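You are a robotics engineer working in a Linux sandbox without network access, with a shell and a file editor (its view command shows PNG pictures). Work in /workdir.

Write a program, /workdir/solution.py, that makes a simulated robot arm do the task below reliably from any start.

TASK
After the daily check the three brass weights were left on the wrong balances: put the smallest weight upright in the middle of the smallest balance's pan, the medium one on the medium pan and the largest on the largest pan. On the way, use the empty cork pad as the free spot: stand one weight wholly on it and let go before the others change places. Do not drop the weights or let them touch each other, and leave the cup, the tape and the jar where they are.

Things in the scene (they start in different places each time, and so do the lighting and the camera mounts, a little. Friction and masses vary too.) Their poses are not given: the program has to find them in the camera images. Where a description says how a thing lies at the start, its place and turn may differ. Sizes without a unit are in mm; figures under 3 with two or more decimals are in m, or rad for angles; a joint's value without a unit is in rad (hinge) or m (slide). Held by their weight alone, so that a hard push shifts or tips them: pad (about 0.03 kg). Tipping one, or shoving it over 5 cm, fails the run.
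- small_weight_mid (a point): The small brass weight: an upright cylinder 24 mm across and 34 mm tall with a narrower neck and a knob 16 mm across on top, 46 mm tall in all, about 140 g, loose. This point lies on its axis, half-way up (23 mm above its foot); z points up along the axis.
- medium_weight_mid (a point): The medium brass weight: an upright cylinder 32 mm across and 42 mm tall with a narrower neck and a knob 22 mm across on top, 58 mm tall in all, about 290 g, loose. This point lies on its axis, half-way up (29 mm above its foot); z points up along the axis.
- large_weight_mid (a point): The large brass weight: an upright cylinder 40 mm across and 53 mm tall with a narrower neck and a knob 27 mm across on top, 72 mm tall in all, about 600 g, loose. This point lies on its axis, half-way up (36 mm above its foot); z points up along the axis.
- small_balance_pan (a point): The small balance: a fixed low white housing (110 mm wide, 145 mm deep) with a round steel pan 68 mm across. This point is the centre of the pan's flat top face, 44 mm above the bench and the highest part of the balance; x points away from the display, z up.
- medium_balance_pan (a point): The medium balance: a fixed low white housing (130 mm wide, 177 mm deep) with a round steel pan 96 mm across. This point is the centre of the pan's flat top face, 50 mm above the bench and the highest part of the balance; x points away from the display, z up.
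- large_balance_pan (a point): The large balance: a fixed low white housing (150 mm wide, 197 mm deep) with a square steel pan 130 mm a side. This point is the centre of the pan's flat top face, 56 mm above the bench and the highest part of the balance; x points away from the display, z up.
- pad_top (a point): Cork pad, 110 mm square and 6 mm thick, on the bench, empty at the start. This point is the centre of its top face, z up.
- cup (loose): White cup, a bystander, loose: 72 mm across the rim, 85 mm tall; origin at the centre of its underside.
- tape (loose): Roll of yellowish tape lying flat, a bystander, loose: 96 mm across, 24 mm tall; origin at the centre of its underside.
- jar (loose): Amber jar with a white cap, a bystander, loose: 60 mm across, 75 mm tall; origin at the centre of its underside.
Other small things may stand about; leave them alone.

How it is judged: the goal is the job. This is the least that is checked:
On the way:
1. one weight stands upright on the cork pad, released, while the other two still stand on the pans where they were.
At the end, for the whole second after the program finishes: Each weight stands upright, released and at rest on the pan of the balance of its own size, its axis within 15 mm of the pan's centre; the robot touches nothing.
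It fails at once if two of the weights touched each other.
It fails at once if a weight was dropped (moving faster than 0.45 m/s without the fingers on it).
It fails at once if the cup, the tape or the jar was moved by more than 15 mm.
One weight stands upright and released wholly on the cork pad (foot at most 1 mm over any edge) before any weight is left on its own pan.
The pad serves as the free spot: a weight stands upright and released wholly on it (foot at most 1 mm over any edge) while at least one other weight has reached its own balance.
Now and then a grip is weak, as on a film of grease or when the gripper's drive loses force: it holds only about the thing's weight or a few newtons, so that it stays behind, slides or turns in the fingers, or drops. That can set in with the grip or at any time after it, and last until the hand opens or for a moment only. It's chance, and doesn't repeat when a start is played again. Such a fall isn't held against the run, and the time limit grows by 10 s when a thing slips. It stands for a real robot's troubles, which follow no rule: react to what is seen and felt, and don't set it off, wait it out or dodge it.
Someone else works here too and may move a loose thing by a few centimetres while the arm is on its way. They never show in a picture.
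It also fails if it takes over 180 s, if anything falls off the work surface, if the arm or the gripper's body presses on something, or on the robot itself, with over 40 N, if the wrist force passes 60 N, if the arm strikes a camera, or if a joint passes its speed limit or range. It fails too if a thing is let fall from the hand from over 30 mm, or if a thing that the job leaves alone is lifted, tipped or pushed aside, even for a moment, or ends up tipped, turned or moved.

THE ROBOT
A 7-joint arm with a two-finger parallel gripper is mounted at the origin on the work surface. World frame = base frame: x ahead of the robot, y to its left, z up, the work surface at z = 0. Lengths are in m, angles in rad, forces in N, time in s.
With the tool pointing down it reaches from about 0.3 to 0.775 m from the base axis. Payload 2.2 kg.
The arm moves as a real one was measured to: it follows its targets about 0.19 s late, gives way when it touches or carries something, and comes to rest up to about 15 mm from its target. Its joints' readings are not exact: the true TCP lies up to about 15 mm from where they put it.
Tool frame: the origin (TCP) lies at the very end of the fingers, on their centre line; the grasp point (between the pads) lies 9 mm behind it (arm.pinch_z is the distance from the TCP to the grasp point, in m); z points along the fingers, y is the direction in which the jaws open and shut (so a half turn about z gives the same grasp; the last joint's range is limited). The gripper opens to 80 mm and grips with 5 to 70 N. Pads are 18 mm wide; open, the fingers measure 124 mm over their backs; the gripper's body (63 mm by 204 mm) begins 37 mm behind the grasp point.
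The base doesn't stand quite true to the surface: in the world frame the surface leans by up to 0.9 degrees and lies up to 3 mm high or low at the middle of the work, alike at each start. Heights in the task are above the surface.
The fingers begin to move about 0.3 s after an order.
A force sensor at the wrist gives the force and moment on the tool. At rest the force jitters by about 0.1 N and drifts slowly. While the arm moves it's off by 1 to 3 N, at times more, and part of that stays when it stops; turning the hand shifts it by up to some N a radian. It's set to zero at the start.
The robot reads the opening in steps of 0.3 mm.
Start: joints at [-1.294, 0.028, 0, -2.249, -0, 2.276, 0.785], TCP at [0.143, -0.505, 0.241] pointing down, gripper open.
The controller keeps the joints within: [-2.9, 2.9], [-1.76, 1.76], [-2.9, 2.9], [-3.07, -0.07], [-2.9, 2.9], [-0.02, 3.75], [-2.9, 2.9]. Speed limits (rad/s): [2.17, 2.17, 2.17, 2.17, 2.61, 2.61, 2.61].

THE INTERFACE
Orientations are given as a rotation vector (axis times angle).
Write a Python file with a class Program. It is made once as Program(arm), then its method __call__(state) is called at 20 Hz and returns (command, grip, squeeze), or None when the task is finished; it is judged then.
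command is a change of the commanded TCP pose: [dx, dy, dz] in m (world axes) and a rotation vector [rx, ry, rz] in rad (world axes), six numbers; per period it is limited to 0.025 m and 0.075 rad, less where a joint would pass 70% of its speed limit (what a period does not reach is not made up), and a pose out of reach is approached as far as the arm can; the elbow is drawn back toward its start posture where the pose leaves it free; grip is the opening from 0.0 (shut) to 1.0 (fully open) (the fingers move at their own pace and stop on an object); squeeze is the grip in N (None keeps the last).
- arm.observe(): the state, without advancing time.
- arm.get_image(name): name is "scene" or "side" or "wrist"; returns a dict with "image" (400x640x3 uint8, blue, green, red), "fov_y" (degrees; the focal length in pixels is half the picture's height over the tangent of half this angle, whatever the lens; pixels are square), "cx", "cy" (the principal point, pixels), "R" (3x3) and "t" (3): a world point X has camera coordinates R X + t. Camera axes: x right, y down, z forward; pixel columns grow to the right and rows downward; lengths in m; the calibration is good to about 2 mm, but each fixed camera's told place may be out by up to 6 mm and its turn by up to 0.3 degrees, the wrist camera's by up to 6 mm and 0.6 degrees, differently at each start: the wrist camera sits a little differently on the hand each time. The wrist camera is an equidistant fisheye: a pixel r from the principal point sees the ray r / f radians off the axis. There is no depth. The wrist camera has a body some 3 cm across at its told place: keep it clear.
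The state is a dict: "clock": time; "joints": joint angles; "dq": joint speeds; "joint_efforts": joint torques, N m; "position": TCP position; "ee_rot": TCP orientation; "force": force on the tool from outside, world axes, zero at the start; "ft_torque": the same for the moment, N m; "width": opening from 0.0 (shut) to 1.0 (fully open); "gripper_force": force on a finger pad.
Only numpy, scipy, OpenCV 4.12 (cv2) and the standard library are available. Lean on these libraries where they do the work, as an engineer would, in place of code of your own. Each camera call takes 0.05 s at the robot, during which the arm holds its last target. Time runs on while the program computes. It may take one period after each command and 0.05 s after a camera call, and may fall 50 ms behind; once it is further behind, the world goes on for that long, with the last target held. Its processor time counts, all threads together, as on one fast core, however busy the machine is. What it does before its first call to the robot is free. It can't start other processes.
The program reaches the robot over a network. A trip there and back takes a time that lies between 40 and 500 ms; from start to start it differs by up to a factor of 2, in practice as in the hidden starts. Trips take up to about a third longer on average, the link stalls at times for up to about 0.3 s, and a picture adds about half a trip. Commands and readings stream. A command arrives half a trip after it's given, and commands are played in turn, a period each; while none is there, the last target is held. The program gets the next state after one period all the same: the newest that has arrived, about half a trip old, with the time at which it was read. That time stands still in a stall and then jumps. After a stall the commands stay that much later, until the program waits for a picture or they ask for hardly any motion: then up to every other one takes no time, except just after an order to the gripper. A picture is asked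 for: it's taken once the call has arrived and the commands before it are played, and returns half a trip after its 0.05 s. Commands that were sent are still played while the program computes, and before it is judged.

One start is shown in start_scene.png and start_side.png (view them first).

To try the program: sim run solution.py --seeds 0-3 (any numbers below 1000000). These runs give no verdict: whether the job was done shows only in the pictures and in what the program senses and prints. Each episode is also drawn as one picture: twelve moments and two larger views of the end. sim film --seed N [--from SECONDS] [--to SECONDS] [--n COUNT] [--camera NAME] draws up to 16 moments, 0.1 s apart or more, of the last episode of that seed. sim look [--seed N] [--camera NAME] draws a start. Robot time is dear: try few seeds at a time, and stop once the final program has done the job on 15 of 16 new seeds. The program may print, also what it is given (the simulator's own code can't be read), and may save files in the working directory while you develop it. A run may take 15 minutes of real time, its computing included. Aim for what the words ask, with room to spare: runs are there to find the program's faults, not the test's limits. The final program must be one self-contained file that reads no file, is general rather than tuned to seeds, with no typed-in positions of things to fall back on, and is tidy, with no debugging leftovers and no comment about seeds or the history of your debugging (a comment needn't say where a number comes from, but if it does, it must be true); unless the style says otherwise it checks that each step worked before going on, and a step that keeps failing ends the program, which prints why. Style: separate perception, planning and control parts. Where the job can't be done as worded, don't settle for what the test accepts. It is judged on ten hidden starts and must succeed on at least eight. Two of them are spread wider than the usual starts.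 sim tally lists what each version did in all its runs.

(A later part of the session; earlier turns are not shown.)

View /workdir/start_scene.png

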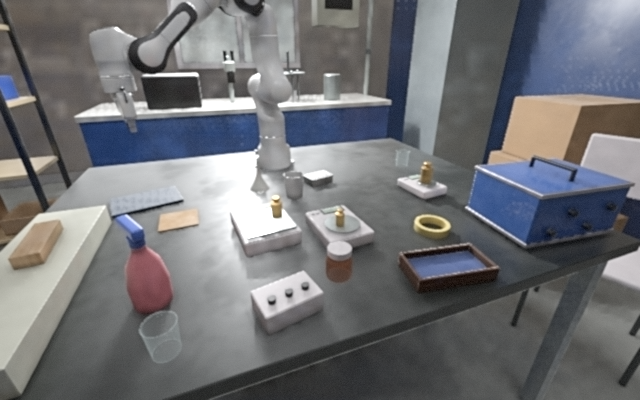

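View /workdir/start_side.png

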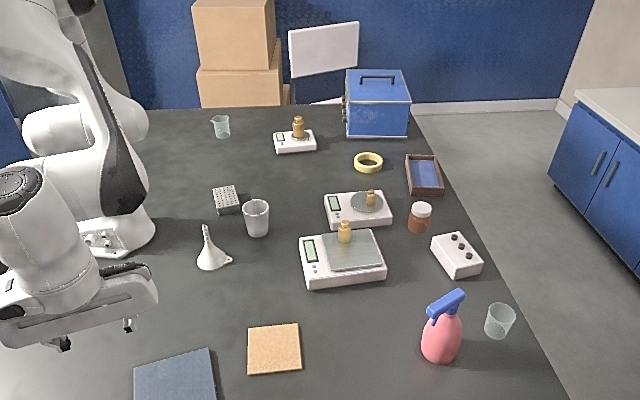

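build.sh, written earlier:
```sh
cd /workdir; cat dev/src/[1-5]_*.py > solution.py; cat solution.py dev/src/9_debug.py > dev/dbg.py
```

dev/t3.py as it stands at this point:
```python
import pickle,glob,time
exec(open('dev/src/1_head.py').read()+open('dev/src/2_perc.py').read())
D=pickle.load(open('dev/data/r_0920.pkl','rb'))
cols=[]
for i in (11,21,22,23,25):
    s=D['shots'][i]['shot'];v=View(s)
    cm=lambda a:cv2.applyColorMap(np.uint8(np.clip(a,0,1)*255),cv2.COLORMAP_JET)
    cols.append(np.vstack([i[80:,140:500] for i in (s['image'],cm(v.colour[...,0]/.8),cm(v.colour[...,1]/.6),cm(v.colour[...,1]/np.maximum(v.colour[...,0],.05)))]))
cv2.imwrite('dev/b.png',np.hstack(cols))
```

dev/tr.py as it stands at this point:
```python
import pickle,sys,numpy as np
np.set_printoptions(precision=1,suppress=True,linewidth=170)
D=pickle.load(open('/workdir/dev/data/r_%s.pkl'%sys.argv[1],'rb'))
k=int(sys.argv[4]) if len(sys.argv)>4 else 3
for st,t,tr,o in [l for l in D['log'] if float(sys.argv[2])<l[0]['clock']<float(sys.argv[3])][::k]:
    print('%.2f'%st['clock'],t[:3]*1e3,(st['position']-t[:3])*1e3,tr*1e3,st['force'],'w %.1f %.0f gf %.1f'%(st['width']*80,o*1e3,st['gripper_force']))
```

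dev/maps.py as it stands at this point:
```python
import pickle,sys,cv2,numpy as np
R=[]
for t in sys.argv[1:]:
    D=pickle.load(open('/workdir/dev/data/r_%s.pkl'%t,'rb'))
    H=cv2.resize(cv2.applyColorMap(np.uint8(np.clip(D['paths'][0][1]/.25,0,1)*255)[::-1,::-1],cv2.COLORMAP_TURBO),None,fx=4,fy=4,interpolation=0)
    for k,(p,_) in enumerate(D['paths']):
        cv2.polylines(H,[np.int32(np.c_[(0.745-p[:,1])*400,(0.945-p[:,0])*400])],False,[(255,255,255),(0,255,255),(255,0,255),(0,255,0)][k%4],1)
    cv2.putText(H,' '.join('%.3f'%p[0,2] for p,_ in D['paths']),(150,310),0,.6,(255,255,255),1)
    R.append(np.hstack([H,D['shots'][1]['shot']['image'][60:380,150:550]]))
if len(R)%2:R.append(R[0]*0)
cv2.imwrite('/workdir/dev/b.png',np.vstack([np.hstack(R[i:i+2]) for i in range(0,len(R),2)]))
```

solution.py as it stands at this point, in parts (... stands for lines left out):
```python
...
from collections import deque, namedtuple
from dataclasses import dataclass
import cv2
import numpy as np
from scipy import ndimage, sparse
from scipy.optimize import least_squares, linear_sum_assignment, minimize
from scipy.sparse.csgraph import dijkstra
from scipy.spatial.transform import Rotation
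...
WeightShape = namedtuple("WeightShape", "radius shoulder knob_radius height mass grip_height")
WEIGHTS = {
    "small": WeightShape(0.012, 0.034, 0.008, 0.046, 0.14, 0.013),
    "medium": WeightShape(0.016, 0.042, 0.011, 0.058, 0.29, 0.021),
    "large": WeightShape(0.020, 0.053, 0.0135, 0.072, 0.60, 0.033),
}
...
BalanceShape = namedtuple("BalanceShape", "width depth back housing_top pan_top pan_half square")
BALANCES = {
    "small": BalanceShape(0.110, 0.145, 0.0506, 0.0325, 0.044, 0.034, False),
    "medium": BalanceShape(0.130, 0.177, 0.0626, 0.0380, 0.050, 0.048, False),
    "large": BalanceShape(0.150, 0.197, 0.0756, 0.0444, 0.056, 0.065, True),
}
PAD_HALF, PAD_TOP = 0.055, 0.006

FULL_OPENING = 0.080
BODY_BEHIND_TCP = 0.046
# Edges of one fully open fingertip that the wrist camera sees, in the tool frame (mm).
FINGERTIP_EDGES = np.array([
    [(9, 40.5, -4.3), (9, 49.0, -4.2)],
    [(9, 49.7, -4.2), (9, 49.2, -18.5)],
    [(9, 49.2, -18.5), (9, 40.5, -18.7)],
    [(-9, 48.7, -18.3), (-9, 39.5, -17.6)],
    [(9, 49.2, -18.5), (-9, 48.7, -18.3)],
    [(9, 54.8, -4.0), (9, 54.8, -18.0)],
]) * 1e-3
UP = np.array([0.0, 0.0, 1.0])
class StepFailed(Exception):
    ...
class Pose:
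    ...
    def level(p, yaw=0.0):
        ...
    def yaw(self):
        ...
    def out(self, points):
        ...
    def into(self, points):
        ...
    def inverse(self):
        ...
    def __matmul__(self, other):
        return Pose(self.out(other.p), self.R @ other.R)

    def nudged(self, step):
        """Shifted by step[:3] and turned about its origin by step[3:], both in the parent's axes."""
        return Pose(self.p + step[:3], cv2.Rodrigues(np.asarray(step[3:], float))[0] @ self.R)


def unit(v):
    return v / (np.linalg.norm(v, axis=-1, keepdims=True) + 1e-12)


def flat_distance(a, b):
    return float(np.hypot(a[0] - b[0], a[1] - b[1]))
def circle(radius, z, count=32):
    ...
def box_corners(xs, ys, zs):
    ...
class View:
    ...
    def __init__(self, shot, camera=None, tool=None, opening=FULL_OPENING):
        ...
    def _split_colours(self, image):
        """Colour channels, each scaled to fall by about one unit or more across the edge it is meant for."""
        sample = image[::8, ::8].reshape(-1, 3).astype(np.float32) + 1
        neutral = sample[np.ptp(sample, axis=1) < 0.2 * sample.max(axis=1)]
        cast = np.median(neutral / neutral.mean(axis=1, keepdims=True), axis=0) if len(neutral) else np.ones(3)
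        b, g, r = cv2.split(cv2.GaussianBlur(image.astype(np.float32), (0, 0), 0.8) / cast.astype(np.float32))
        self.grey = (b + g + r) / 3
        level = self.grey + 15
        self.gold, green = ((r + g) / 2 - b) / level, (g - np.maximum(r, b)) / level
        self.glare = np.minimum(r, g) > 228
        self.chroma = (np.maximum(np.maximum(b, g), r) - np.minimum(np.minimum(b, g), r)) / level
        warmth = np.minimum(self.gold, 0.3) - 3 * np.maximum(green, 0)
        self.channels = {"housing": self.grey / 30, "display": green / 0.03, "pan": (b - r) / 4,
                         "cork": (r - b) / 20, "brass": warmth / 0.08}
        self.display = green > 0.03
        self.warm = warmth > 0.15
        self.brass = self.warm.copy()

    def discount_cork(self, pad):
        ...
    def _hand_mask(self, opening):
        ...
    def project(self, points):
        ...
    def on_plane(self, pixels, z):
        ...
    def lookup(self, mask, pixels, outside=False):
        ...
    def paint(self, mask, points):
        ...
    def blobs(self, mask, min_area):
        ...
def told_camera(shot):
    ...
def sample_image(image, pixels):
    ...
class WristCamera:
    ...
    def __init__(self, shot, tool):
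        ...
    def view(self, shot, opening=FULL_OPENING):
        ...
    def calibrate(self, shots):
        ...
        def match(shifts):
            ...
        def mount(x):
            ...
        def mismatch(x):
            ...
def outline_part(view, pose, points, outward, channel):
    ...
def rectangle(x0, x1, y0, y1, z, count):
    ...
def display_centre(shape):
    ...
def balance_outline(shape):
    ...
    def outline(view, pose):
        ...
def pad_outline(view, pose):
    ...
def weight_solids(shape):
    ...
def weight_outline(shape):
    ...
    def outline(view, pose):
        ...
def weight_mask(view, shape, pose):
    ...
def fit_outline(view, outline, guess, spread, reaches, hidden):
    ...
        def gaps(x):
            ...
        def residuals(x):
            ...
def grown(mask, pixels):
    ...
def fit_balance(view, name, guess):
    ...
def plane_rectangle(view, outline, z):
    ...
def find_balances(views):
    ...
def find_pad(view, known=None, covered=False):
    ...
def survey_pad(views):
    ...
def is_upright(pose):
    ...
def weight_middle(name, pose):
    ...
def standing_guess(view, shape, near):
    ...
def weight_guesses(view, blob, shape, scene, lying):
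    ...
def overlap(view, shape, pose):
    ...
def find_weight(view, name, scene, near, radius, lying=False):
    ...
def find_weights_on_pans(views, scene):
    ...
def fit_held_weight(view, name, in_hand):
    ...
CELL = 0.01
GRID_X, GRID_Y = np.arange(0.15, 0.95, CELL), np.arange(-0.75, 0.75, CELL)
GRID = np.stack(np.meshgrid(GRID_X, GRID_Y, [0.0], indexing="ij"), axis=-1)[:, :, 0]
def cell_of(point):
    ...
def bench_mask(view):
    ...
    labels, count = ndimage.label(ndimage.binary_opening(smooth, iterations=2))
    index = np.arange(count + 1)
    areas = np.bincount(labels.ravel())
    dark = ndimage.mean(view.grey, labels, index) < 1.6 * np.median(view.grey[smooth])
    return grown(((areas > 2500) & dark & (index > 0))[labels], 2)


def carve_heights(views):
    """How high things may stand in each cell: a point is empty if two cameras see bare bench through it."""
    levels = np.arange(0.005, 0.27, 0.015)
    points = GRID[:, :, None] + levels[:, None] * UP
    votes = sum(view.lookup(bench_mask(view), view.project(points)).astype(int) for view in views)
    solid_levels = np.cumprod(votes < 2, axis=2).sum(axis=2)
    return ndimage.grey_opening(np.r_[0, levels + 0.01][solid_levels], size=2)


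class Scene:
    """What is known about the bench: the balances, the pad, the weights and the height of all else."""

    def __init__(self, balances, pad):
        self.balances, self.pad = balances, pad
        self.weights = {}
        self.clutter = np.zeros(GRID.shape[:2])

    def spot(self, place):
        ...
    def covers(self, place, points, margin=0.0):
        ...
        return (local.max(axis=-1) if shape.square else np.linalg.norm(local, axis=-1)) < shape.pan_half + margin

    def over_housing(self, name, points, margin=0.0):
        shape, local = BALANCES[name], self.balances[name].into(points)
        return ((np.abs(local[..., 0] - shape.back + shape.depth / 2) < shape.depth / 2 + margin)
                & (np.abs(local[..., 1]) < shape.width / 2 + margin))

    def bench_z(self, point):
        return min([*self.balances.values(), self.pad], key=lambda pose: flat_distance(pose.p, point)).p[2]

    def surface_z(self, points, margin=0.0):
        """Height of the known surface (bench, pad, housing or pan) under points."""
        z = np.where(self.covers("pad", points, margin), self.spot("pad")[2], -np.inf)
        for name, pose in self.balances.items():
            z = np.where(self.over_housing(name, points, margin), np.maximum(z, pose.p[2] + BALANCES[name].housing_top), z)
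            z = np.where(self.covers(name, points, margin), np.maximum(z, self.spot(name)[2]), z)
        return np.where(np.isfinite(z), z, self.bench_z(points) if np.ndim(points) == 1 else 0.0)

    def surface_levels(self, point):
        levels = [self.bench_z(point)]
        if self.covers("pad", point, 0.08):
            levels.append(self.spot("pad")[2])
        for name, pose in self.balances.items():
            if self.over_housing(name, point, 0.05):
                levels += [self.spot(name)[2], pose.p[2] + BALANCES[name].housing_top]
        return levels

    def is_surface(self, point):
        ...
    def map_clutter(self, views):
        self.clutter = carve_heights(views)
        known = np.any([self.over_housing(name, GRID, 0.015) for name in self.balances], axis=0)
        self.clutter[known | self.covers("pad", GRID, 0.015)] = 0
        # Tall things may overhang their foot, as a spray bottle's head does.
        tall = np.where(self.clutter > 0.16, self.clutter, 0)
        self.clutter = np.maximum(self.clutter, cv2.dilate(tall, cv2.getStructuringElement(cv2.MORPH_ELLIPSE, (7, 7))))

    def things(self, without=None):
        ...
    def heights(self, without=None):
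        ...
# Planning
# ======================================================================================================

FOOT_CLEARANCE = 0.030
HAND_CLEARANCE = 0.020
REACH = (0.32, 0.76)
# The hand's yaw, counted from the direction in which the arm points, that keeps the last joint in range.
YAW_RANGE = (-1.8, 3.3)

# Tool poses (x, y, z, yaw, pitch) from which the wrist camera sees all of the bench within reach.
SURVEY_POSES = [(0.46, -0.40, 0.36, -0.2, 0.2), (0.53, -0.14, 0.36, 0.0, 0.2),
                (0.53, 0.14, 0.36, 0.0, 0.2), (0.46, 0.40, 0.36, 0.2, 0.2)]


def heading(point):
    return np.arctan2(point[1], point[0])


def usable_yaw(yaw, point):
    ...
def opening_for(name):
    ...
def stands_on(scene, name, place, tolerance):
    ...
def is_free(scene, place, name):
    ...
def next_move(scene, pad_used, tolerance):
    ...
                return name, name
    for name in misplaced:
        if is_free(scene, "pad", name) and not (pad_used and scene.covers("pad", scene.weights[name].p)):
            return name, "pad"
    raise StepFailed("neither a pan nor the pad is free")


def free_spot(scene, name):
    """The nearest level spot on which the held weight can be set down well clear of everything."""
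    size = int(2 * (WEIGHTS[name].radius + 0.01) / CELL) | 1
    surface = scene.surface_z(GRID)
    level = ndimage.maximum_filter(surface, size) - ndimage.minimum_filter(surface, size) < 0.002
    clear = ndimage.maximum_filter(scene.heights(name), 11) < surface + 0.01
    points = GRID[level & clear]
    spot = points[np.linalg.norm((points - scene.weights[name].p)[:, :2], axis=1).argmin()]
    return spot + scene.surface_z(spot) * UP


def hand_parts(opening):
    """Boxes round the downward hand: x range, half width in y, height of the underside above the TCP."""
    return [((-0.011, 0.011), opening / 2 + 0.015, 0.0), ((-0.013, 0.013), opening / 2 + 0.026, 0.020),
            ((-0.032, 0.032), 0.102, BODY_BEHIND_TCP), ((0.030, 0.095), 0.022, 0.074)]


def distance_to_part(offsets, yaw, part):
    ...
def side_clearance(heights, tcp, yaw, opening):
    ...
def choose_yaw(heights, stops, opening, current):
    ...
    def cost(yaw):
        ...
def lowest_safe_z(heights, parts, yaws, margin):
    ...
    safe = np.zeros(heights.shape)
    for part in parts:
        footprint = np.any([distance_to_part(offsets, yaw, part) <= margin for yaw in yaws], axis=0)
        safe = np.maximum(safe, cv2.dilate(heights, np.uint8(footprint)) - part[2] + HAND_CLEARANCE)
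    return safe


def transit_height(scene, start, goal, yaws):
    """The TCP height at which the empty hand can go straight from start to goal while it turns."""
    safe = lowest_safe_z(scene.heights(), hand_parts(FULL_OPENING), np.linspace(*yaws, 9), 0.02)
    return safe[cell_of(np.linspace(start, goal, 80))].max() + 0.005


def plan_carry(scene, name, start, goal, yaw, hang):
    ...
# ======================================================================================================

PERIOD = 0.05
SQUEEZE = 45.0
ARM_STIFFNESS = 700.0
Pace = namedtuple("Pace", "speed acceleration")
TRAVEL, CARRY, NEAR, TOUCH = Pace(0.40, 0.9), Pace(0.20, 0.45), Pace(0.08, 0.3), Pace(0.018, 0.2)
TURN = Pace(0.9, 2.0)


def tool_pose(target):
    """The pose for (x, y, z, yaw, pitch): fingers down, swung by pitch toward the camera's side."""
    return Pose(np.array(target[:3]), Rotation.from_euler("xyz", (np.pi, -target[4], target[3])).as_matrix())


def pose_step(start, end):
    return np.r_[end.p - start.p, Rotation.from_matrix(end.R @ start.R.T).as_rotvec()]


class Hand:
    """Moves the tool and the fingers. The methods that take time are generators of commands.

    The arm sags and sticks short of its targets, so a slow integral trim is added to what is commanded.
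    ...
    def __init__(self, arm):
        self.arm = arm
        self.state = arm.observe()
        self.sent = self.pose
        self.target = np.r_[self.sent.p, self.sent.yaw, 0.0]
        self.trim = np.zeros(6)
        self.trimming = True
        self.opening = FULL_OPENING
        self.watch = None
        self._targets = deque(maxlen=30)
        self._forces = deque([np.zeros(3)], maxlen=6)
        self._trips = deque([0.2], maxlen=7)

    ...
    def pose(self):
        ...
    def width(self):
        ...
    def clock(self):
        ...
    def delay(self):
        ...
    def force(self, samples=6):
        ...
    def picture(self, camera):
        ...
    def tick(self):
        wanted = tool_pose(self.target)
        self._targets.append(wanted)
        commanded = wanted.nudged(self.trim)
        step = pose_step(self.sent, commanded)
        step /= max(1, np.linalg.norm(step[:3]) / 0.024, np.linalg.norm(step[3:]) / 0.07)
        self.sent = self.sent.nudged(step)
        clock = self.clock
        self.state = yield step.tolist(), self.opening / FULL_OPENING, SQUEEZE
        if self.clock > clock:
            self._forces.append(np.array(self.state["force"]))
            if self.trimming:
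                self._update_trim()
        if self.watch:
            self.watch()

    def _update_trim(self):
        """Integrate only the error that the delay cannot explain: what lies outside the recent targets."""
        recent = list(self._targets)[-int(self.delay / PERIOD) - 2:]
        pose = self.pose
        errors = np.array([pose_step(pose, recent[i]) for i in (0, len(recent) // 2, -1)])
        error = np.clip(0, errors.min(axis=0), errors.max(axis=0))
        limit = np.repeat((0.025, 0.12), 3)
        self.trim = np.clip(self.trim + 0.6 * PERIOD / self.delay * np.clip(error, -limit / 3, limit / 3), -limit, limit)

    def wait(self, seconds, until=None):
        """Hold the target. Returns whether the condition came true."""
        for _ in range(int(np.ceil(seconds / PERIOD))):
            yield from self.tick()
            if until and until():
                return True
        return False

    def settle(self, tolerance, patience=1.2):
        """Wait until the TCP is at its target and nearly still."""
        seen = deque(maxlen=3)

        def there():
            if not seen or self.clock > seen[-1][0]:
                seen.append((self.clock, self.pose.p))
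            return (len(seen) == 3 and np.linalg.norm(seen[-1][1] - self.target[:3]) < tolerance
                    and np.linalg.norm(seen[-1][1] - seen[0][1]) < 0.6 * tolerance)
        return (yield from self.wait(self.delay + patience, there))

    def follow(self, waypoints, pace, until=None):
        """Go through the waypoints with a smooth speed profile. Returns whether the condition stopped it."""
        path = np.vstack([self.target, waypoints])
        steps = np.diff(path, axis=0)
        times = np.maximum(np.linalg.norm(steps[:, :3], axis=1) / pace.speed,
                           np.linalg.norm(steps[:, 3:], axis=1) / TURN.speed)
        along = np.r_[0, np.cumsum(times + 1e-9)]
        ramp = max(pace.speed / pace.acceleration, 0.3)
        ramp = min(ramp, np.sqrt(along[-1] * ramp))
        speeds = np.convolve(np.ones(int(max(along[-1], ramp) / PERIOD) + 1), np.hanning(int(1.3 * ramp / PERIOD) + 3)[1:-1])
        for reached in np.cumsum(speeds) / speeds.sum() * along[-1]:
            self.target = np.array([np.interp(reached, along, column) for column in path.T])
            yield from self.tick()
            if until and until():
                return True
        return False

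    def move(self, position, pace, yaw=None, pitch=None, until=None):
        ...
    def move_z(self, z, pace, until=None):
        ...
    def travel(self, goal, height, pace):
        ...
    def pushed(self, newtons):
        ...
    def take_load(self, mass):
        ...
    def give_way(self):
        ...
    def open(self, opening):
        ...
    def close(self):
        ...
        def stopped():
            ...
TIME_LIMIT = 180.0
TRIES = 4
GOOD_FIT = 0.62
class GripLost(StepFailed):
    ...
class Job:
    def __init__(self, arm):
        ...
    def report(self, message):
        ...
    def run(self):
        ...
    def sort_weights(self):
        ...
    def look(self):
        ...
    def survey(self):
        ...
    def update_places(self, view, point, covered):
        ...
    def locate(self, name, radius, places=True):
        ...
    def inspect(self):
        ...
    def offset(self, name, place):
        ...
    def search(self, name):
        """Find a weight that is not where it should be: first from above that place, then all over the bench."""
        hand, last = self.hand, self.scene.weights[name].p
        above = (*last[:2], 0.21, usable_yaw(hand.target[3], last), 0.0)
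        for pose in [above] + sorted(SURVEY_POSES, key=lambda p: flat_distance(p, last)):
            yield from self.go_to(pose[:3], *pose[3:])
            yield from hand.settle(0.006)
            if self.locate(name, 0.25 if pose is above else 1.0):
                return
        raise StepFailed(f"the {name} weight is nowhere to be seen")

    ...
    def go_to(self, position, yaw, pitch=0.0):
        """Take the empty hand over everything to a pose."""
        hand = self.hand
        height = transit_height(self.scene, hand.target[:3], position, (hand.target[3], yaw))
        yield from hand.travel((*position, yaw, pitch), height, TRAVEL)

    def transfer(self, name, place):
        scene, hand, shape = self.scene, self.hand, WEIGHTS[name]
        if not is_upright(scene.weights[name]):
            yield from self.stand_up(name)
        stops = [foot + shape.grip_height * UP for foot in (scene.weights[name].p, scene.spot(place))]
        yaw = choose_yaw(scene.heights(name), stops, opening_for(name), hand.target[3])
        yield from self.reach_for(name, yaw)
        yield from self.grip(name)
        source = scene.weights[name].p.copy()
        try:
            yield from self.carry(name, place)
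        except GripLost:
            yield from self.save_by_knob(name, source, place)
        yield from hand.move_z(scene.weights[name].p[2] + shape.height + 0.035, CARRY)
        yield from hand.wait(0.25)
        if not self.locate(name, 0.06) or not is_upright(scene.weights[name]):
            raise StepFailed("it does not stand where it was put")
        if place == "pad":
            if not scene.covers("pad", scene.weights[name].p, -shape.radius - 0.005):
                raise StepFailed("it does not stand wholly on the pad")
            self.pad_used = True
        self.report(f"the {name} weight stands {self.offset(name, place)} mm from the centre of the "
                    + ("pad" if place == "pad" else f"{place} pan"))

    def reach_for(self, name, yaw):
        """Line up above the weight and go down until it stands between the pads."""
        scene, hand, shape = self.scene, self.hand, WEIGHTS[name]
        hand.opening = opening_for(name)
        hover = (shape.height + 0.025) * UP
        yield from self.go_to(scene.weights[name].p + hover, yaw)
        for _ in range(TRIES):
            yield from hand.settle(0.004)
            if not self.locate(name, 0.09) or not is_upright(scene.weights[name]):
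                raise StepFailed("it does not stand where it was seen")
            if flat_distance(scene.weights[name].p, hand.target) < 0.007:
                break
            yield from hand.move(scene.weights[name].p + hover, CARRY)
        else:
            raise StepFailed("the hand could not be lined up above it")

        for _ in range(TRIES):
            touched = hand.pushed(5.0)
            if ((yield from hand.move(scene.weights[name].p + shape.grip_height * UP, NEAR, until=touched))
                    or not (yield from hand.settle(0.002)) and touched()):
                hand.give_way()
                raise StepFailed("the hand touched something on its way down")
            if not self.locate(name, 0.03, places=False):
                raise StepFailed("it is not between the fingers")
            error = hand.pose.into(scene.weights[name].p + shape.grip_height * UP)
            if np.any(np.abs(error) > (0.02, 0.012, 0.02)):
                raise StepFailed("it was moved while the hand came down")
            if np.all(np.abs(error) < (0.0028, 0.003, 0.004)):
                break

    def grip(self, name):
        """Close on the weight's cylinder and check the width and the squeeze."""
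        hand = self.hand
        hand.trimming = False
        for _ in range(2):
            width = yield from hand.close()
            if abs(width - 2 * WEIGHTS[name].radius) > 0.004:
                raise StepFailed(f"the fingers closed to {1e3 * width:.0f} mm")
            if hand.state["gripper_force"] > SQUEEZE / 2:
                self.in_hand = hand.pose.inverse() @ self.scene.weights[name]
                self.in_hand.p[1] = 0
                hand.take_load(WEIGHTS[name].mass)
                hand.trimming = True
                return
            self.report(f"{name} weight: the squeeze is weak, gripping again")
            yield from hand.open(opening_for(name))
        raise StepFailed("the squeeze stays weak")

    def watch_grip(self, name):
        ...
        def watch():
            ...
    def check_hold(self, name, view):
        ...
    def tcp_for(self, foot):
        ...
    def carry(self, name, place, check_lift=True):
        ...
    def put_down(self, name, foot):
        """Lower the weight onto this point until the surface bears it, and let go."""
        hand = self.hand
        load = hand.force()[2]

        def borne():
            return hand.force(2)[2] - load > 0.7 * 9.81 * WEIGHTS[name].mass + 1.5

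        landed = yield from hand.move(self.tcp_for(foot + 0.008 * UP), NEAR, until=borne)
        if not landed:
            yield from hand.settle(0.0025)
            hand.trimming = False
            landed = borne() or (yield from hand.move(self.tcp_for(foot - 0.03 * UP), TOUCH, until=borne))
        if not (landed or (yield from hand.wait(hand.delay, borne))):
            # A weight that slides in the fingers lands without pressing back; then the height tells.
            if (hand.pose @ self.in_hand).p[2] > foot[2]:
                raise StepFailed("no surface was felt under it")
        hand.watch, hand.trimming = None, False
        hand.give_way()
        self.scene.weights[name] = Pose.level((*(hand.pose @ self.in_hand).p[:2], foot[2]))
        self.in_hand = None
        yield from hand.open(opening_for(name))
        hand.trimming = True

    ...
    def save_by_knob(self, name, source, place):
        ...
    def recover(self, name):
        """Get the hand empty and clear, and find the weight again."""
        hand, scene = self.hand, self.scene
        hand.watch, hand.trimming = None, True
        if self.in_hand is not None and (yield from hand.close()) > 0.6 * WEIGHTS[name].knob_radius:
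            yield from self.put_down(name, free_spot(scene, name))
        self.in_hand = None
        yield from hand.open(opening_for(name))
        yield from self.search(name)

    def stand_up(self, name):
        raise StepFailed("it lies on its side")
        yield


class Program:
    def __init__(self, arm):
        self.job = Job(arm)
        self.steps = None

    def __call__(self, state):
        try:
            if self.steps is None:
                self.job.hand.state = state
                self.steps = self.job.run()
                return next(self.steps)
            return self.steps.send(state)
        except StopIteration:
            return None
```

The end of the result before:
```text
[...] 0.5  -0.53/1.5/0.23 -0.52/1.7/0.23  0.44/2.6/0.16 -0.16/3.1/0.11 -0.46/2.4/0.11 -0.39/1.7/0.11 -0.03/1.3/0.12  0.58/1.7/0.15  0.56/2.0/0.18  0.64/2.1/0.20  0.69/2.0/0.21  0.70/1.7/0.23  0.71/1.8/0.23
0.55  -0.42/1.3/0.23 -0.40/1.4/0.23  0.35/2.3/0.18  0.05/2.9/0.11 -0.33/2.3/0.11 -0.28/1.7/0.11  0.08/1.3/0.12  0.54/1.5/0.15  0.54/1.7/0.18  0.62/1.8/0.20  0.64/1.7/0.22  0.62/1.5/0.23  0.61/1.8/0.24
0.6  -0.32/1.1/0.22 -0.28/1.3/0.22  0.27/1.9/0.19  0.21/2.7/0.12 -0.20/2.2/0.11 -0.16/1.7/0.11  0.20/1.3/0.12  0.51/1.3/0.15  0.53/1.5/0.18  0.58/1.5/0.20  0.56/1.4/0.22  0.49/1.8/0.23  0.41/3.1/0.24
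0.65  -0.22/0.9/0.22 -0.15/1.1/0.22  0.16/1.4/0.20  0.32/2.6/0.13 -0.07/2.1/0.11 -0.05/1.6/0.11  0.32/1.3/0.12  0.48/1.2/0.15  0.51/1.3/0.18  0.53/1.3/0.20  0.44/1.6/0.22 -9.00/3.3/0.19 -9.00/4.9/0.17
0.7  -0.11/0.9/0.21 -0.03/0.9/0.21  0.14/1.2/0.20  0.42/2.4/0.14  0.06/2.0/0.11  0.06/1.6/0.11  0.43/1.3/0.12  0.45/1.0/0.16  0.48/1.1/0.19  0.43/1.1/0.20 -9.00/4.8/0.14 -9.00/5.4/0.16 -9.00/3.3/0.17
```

```bash
cd /workdir; python3 - <<'E'
s=open('dev/src/2_perc.py').read()
s=s.replace('"pan": (b - r) / 4,','"pan": (b - r) / 4 - self.grey / 60,')
a=s.index("def carve_heights");b=s.index("class Scene")
s=s[:a]+'''def carve_heights(views):
    """How high things may stand in each cell: a point is empty if cameras see bare bench through it.

    Low down two cameras must agree, because a grey cup or funnel can pass for bench in one picture.
    """
    levels = np.arange(0.005, 0.27, 0.015)
    points = GRID[:, :, None] + levels[:, None] * UP
    votes = sum(view.lookup(bench_mask(view), view.project(points)).astype(int) for view in views)
    solid_levels = np.cumprod(votes < np.where(levels < 0.11, 2, 1), axis=2).sum(axis=2)
    return ndimage.grey_opening(np.r_[0, levels + 0.01][solid_levels], size=2)


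'''+s[b:]
a=s.index("    def bench_z");b=s.index("    def surface_levels")
s=s[:a]+'''    def bench_z(self, points):
        """Height of the bench, taken from the nearest of the things that stand on it."""
        feet = np.array([pose.p for pose in (*self.balances.values(), self.pad)])
        nearness = 1 / (((np.asarray(points)[..., None, :2] - feet[:, :2]) ** 2).sum(axis=-1) ** 2 + 1e-9)
        return nearness @ feet[:, 2] / nearness.sum(axis=-1)

    def surface_z(self, points, margin=0.0):
        """Height of the known surface (bench, pad, housing or pan) under points."""
        z = np.where(self.covers("pad", points, margin), self.spot("pad")[2], self.bench_z(points))
        for name, pose in self.balances.items():
            z = np.where(self.over_housing(name, points, margin), pose.p[2] + BALANCES[name].housing_top, z)
            z = np.where(self.covers(name, points, margin), self.spot(name)[2], z)
        return z

'''+s[b:]
s=s.replace('''        # Tall things may overhang their foot, as a spray bottle's head does.
        tall = np.where(self.clutter > 0.16, self.clutter, 0)
        self.clutter = np.maximum(self.clutter, cv2.dilate(tall, cv2.getStructuringElement(cv2.MORPH_ELLIPSE, (7, 7))))
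''','''        # Things may overhang their foot: a cup's rim a little, a spray bottle's head more.
        for height, cells in ((0.065, 3), (0.16, 7)):
            tall = np.where(self.clutter > height, self.clutter, 0)
            disc = cv2.getStructuringElement(cv2.MORPH_ELLIPSE, (cells, cells))
            self.clutter = np.maximum(self.clutter, cv2.dilate(tall, disc))
        self.clutter[np.any([self.covers(place, GRID) for place in (*self.balances, "pad")], axis=0)] = 0
''')
open('dev/src/2_perc.py','w').write(s)

s=open('dev/src/4_ctrl.py').read()
a=s.index("def tool_pose");b=s.index("def pose_step")
tp=s[a:b];s=s[:a]+s[b:]
s=s.replace("TURN = Pace(0.9, 2.0)\n","# rad/s. The wrist's joints turn up to three times as fast as the hand pitches.\nYAW_SPEED, PITCH_SPEED = 1.0, 0.4\n")
s=s.replace('''        times = np.maximum(np.linalg.norm(steps[:, :3], axis=1) / pace.speed,
                           np.linalg.norm(steps[:, 3:], axis=1) / TURN.speed)
''','''        last_joint = steps[:, 3] - np.diff(heading(path.T))
        times = np.max([np.linalg.norm(steps[:, :3], axis=1) / pace.speed, np.abs(steps[:, 4]) / PITCH_SPEED,
                        np.abs(steps[:, 3]) / YAW_SPEED, np.abs(last_joint) / (1.3 * YAW_SPEED)], axis=0)
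''')
s=s.replace("        self.trimming = True\n","        self.trimming = ALL_AXES\n").replace('''            if self.trimming:
                self._update_trim()''','''            self._update_trim()''')
s=s.replace('''        self.trim = np.clip(self.trim + 0.6 * PERIOD / self.delay * np.clip(error, -limit / 3, limit / 3), -limit, limit)
''','''        trim = self.trim + self.trimming * 0.6 * PERIOD / self.delay * np.clip(error, -limit / 3, limit / 3)
        self.trim = np.clip(trim, -limit, limit)
        # More than sag and friction can explain is motion that the controller left out: send it again.
        self.sent = self.sent.nudged(self.trim - trim)
''')
s=s.replace('''

def pose_step''','''# The freedoms in which the trim works: it must not wind up against a contact.
ALL_AXES, ALL_BUT_Z, NO_AXES = np.ones(6), np.array([1, 1, 0, 1, 1, 1]), np.zeros(6)


def pose_step''').replace("0.4\n\n#","0.4\n#")
open('dev/src/4_ctrl.py','w').write(s)
h=open('dev/src/1_head.py').read()
h=h.replace("def unit(v)",tp+"def unit(v)")
open('dev/src/1_head.py','w').write(h)

s=open('dev/src/3_plan.py').read()
a=s.index("def free_spot");b=s.index("def hand_parts")
s=s[:a]+s[b:]
s+='''def hand_fits(scene, things, target, opening):
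    """Whether the hand, which may be leaning, is clear of everything at this target."""
    for (x0, x1), half_y, underside in hand_parts(opening):
        finger = underside < BODY_BEHIND_TCP
        across = np.linspace(-half_y, half_y, 15)
        points = tool_pose(target).out(box_corners(
            (0.85 * x0, 0.85 * x1) if finger else np.linspace(x0, x1, 5),
            across[np.abs(across) > opening / 2] if finger else across, (-underside, -underside - 0.035)))
        floor = np.maximum(scene.surface_z(points, 0.004 if finger else 0.01), things[cell_of(points)])
        if np.any(points[:, 2] < floor + (0.001 if finger else 0.005)):
            return False
    return True


def free_spot(scene, name, height, pitch, yaws_at):
    """A level spot near the weight, clear of everything, and a yaw with which the hand fits there.

    height: of the TCP above the spot. yaws_at: gives the yaws to try at a point.
    """
    size = int(2 * (WEIGHTS[name].radius + 0.015) / CELL) | 1
    surface, things = scene.surface_z(GRID), ndimage.maximum_filter(scene.things(name), 3)
    level = ndimage.maximum_filter(surface, size) - ndimage.minimum_filter(surface, size) < 0.003
    clear = ndimage.distance_transform_edt(things < surface + 0.01) * CELL > 0.06
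    reach = np.hypot(GRID[..., 0], GRID[..., 1])
    spots = (GRID + surface[..., None] * UP)[level & clear & (reach > LEANING_REACH[0]) & (reach < LEANING_REACH[1])]
    for spot in spots[np.linalg.norm((spots - scene.weights[name].p)[:, :2], axis=1).argsort()][::4]:
        for yaw in yaws_at(spot):
            if hand_fits(scene, things, (*(spot + height * UP), yaw, pitch), opening_for(name) + 0.01):
                return spot, yaw
    raise StepFailed("there is no free spot to set it down")


def lying_grasp(scene, name):
    """The target (x, y, z, yaw, pitch) and the opening with which to grip a weight that lies on its side.

    Where there is room the hand leans over the knob, so that swinging it over stands the weight up.
    """
    shape, pose, things = WEIGHTS[name], scene.weights[name], scene.things(name)
    pinch = pose.out(max(shape.height - 0.032, 0.02) * UP)
    pinch[2] += max(0.017 - shape.radius, 0)
    axis = heading(pose.R[:, 2])
    options = [(axis, LEAN_TO_PICK)] if np.hypot(*pinch[:2]) < LEANING_REACH[1] else []
    for direction, pitch in options + [(axis, 0.0), (axis + np.pi, 0.0)]:
        for yaw in direction + 2 * np.pi * np.arange(-1, 2):
            if abs(usable_yaw(yaw, pinch) - yaw) > 0.15:
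                continue
            target = np.r_[pinch, usable_yaw(yaw, pinch), pitch]
            target[:3] = tool_pose(target).out(PINCH_BEHIND_TCP * UP)
            for opening in (opening_for(name), 2 * shape.radius + 0.016):
                if hand_fits(scene, things, target, opening):
                    return target, opening
    raise StepFailed("it lies where the fingers cannot get at it")


'''
s=s.replace('''YAW_RANGE = (-1.8, 3.3)
''','''YAW_RANGE = (-1.8, 3.3)
# A fallen weight is stood up by swinging the hand from one pitch to the other. At these distances from the
# base, and these yaws for the second pitch, the joints stay in range.
LEAN_TO_PICK, LEAN_TO_STAND = -0.6, 0.9
LEANING_REACH, LEANING_YAWS = (0.44, 0.66), np.array([1.6, 1.3, 1.9, 1.05])
''')
open('dev/src/3_plan.py','w').write(s)
h=open('dev/src/1_head.py').read()
h=h.replace("BODY_BEHIND_TCP = 0.046","PINCH_BEHIND_TCP, BODY_BEHIND_TCP = 0.009, 0.046")
open('dev/src/1_head.py','w').write(h)

s=open('dev/src/5_job.py').read()
s=s.replace('''            hand.trimming = False
            landed =''','''            hand.trimming = ALL_BUT_Z
            landed =''').replace("hand.trimming = False","hand.trimming = NO_AXES").replace("hand.trimming = True","hand.trimming = ALL_AXES").replace("None, False","None, NO_AXES").replace("None, True","None, ALL_AXES")
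s=s.replace('''        if not is_upright(scene.weights[name]):
            yield from self.stand_up(name)
''','''        for _ in range(2):
            if not is_upright(scene.weights[name]):
                yield from self.stand_up(name)
''')
s=s.replace('''        self.scene.weights[name] = Pose.level((*(hand.pose @ self.in_hand).p[:2], foot[2]))
''','''        pose = hand.pose @ self.in_hand
        self.scene.weights[name] = Pose.level((*pose.p[:2], foot[2])) if is_upright(pose) else pose
''')
s=s.replace('''        """Lower the weight onto this point until the surface bears it, and let go."""''','''        """Lower the weight, the centre of its foot toward this point, until the surface bears it; let go."""''')
s=s.replace('''            yield from self.put_down(name, free_spot(scene, name))
''','''            spot, _ = free_spot(scene, name, 0.02, hand.target[4], lambda point: [hand.target[3]])
            yield from self.carry_high(name, spot, hand.target[3], hand.target[4])
''')
s=s.replace('''        above = (*last[:2], 0.21,''','''        above = (*(last[:2] * min(1, 0.72 / np.hypot(*last[:2]))), 0.21,''')
s=s.replace('''        yield from hand.travel((*position, yaw, pitch), height, TRAVEL)
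''','''        if abs(hand.target[4]) > 0.3:
            yield from hand.move_z(max(height, hand.target[2]) + 0.02, CARRY)
            yield from hand.move(hand.target[:3], CARRY, pitch=0.0)
        yield from hand.travel((*position, yaw, pitch), height, TRAVEL)
''')
a=s.index("    def stand_up");b=s.index("class Program")
s=s[:a]+'''    def stand_up(self, name):
        """Grip a lying weight and swing it upright. If the hand cannot lean there, first lay it where it can."""
        scene, hand, shape = self.scene, self.hand, WEIGHTS[name]
        self.report(f"{name} weight: it lies on its side")
        target, hand.opening = lying_grasp(scene, name)
        yield from self.go_to(target[:3] + 0.09 * UP, target[3])
        yield from hand.settle(0.004)
        if not self.locate(name, 0.09) or is_upright(scene.weights[name]):
            raise StepFailed("it does not lie where it was seen")
        target, hand.opening = lying_grasp(scene, name)
        if abs(target[3] - hand.target[3]) > 0.3:
            yield from self.go_to(target[:3] + 0.09 * UP, target[3])
        yield from hand.move(target[:3] + 0.07 * UP, NEAR, *target[3:])
        yield from hand.settle(0.003)
        if (yield from self.descend(target[:3])) and hand.pose.p[2] > target[2] + 0.007:
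            raise StepFailed("the hand touched something on its way down")
        yield from self.grip(name)
        if target[4]:
            spot, yaw = free_spot(scene, name, 0.015, LEAN_TO_STAND, lambda point: heading(point) + LEANING_YAWS)
            yield from self.carry_high(name, spot, yaw, LEAN_TO_STAND)
        else:
            spot, yaw = free_spot(scene, name, 0.009, LEAN_TO_PICK, lambda point: heading(point) + np.arange(-1, 3, 0.5))
            knob_behind = self.in_hand.R[0, 2] < 0
            yield from self.carry_high(name, spot, yaw + knob_behind * (np.pi if yaw < heading(spot) + 0.2 else -np.pi), 0.0)
        yield from self.search(name)

    def carry_high(self, name, spot, yaw, pitch):
        """Take the held weight over everything to a spot, turn the hand there, and set the weight down."""
        hand, shape = self.hand, WEIGHTS[name]
        height = transit_height(self.scene, hand.target[:3], spot, (hand.target[3], yaw), name) + 0.045
        self.watch_grip(name)
        yield from hand.move_z(height, NEAR)
        yield from hand.move((*spot[:2], height), CARRY, yaw, min(pitch, 0.0))
        yield from hand.move(hand.target[:3], CARRY, pitch=pitch)
        axis = tool_pose(hand.target).R @ self.in_hand.R[:, 2]
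        foot = spot + shape.radius * np.hypot(*axis[:2]) * UP - 0.5 * shape.height * axis * [1, 1, 0]
        yield from hand.move(self.tcp_for(foot + FOOT_CLEARANCE * UP), NEAR)
        yield from hand.settle(0.005)
        yield from self.put_down(name, foot)


'''+s[b:]
s=s.replace('''            touched = hand.pushed(5.0)
            if ((yield from hand.move(scene.weights[name].p + shape.grip_height * UP, NEAR, until=touched))
                    or not (yield from hand.settle(0.002)) and touched()):
                hand.give_way()
                raise''','''            if (yield from self.descend(scene.weights[name].p + shape.grip_height * UP)):
                raise''')
s=s.replace('''    def grip(self, name):''','''    def descend(self, position):
        """Take the open hand down to a position. Returns whether it touched something and stopped there."""
        hand = self.hand
        touched = hand.pushed(5.0)
        if (yield from hand.move(position, NEAR, until=touched)) or (yield from hand.settle(0.002, touched)):
            hand.give_way()
            return True
        return False

    def grip(self, name):''')
open('dev/src/5_job.py','w').write(s)
s=open('dev/src/4_ctrl.py').read()
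s=s.replace('''    def settle(self, tolerance, patience=1.2):
        """Wait until the TCP is at its target and nearly still."""''','''    def settle(self, tolerance, until=lambda: False):
        """Wait a while for the TCP to be at its target and nearly still. Returns whether the condition holds."""''')
s=s.replace("        return (yield from self.wait(self.delay + patience, there))","        yield from self.wait(self.delay + 1.4, lambda: there() or until())\n        return until()")
open('dev/src/4_ctrl.py','w').write(s)
s=open('dev/src/3_plan.py').read()
s=s.replace("def transit_height(scene, start, goal, yaws):","def transit_height(scene, start, goal, yaws, held=None):").replace("lowest_safe_z(scene.heights(), hand","lowest_safe_z(scene.heights(held), hand").replace("at which the empty hand can go","at which the open hand can go")
open('dev/src/3_plan.py','w').write(s)
E
sh dev/build.sh
cat > dev/t4.py <<'E'
import pickle,glob,time,sys
exec(open('solution.py').read())
np.set_printoptions(precision=1,suppress=True,linewidth=170)
R=[]
for f in (['dev/data/r_%s.pkl'%t for t in sys.argv[1:]] or sorted(glob.glob('dev/data/r_*.pkl'))):
    D=pickle.load(open(f,'rb'));S=D['shots'];st=S[2]['state']
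    cam=WristCamera(S[2]['shot'],Pose(st['position'],Rotation.from_rotvec(st['ee_rot']).as_matrix()));W=[s['shot'] for s in S[2:7]]
    m=cam.calibrate(W);V=[cam.view(w) for w in W]
    L=[];_l=linear_sum_assignment
    def linear_sum_assignment(a,**k): L.append(a.round(2));return _l(a,**k)
    sc=Scene(find_balances(V),survey_pad(V));sc.weights=find_weights_on_pans(V,sc);sc.map_clutter([View(S[0]['shot']),View(S[1]['shot'])]+V);linear_sum_assignment=_l
    sup=[]
    for s in S[7:]:
        if 'args' in s:
            A=pickle.loads(s['args']);v=cam.view(s['shot'],s['state']['width']*.08)
            for n,p in A['bal'].items():
                if A['lying'] and flat_distance(p[0],A['near'])<.06: sup.append(round(float(fit_balance(v,n,Pose(*p).nudged(np.array([.004,-.004,0,0,0,0])))[1]),2))
    print(f[-8:-4],'cal %.2f'%m,'bal',[np.sort(c)[::-1][:2].tolist() for c in L[0].T],'w',[np.sort(c)[::-1][:2].tolist() for c in L[1].T],'close',min(sup),np.median(sup))
    R.append(cv2.resize(cv2.applyColorMap(np.uint8(np.clip(sc.heights()/.25,0,1)*255)[::-1,::-1],cv2.COLORMAP_TURBO),None,fx=4,fy=4,interpolation=0))
while len(R)%3:R.append(R[0]*0)
cv2.imwrite('/workdir/dev/b.png',np.vstack([np.hstack(R[i:i+3]) for i in range(0,len(R),3)]))
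E
python3 dev/t4.py
```

View /workdir/dev/b.png

```text
0920 cal 0.82 bal [[0.92, 0.47], [0.93, 0.57], [0.91, 0.57]] w [[0.94, 0.73], [0.85, 0.5], [0.87, 0.71]] close 0.79 0.84
2729 cal 0.80 bal [[0.84, 0.48], [0.91, 0.43], [0.7, 0.56], [0.64, 0.44]] w [[0.9, 0.81], [0.86, 0.44], [0.92, 0.71]] close 0.14 0.76
3886 cal 0.83 bal [[0.86, 0.32], [0.95, 0.62], [0.89, 0.55]] w [[0.91, 0.77], [0.88, 0.46], [0.93, 0.73]] close 0.77 0.83
4378 cal 0.86 bal [[0.76, 0.47], [0.65, 0.27], [0.86, 0.59]] w [[0.93, 0.73], [0.85, 0.43], [0.92, 0.73]] close 0.59 0.7
8090 cal 0.84 bal [[0.77, 0.28], [0.84, 0.59], [0.88, 0.52]] w [[0.94, 0.73], [0.89, 0.49], [0.93, 0.71]] close 0.6 0.78
9044 cal 0.83 bal [[0.85, 0.46], [0.8, 0.51], [0.8, 0.36], [0.52, 0.42], [0.65, 0.52]] w [[0.95, 0.73], [0.91, 0.52], [0.95, 0.7]] close 0.71 0.7949999999999999
9167 cal 0.86 bal [[0.71, 0.34], [0.83, 0.53], [0.84, 0.54]] w [[0.93, 0.71], [0.92, 0.49], [0.95, 0.67]] close 0.64 0.71
```

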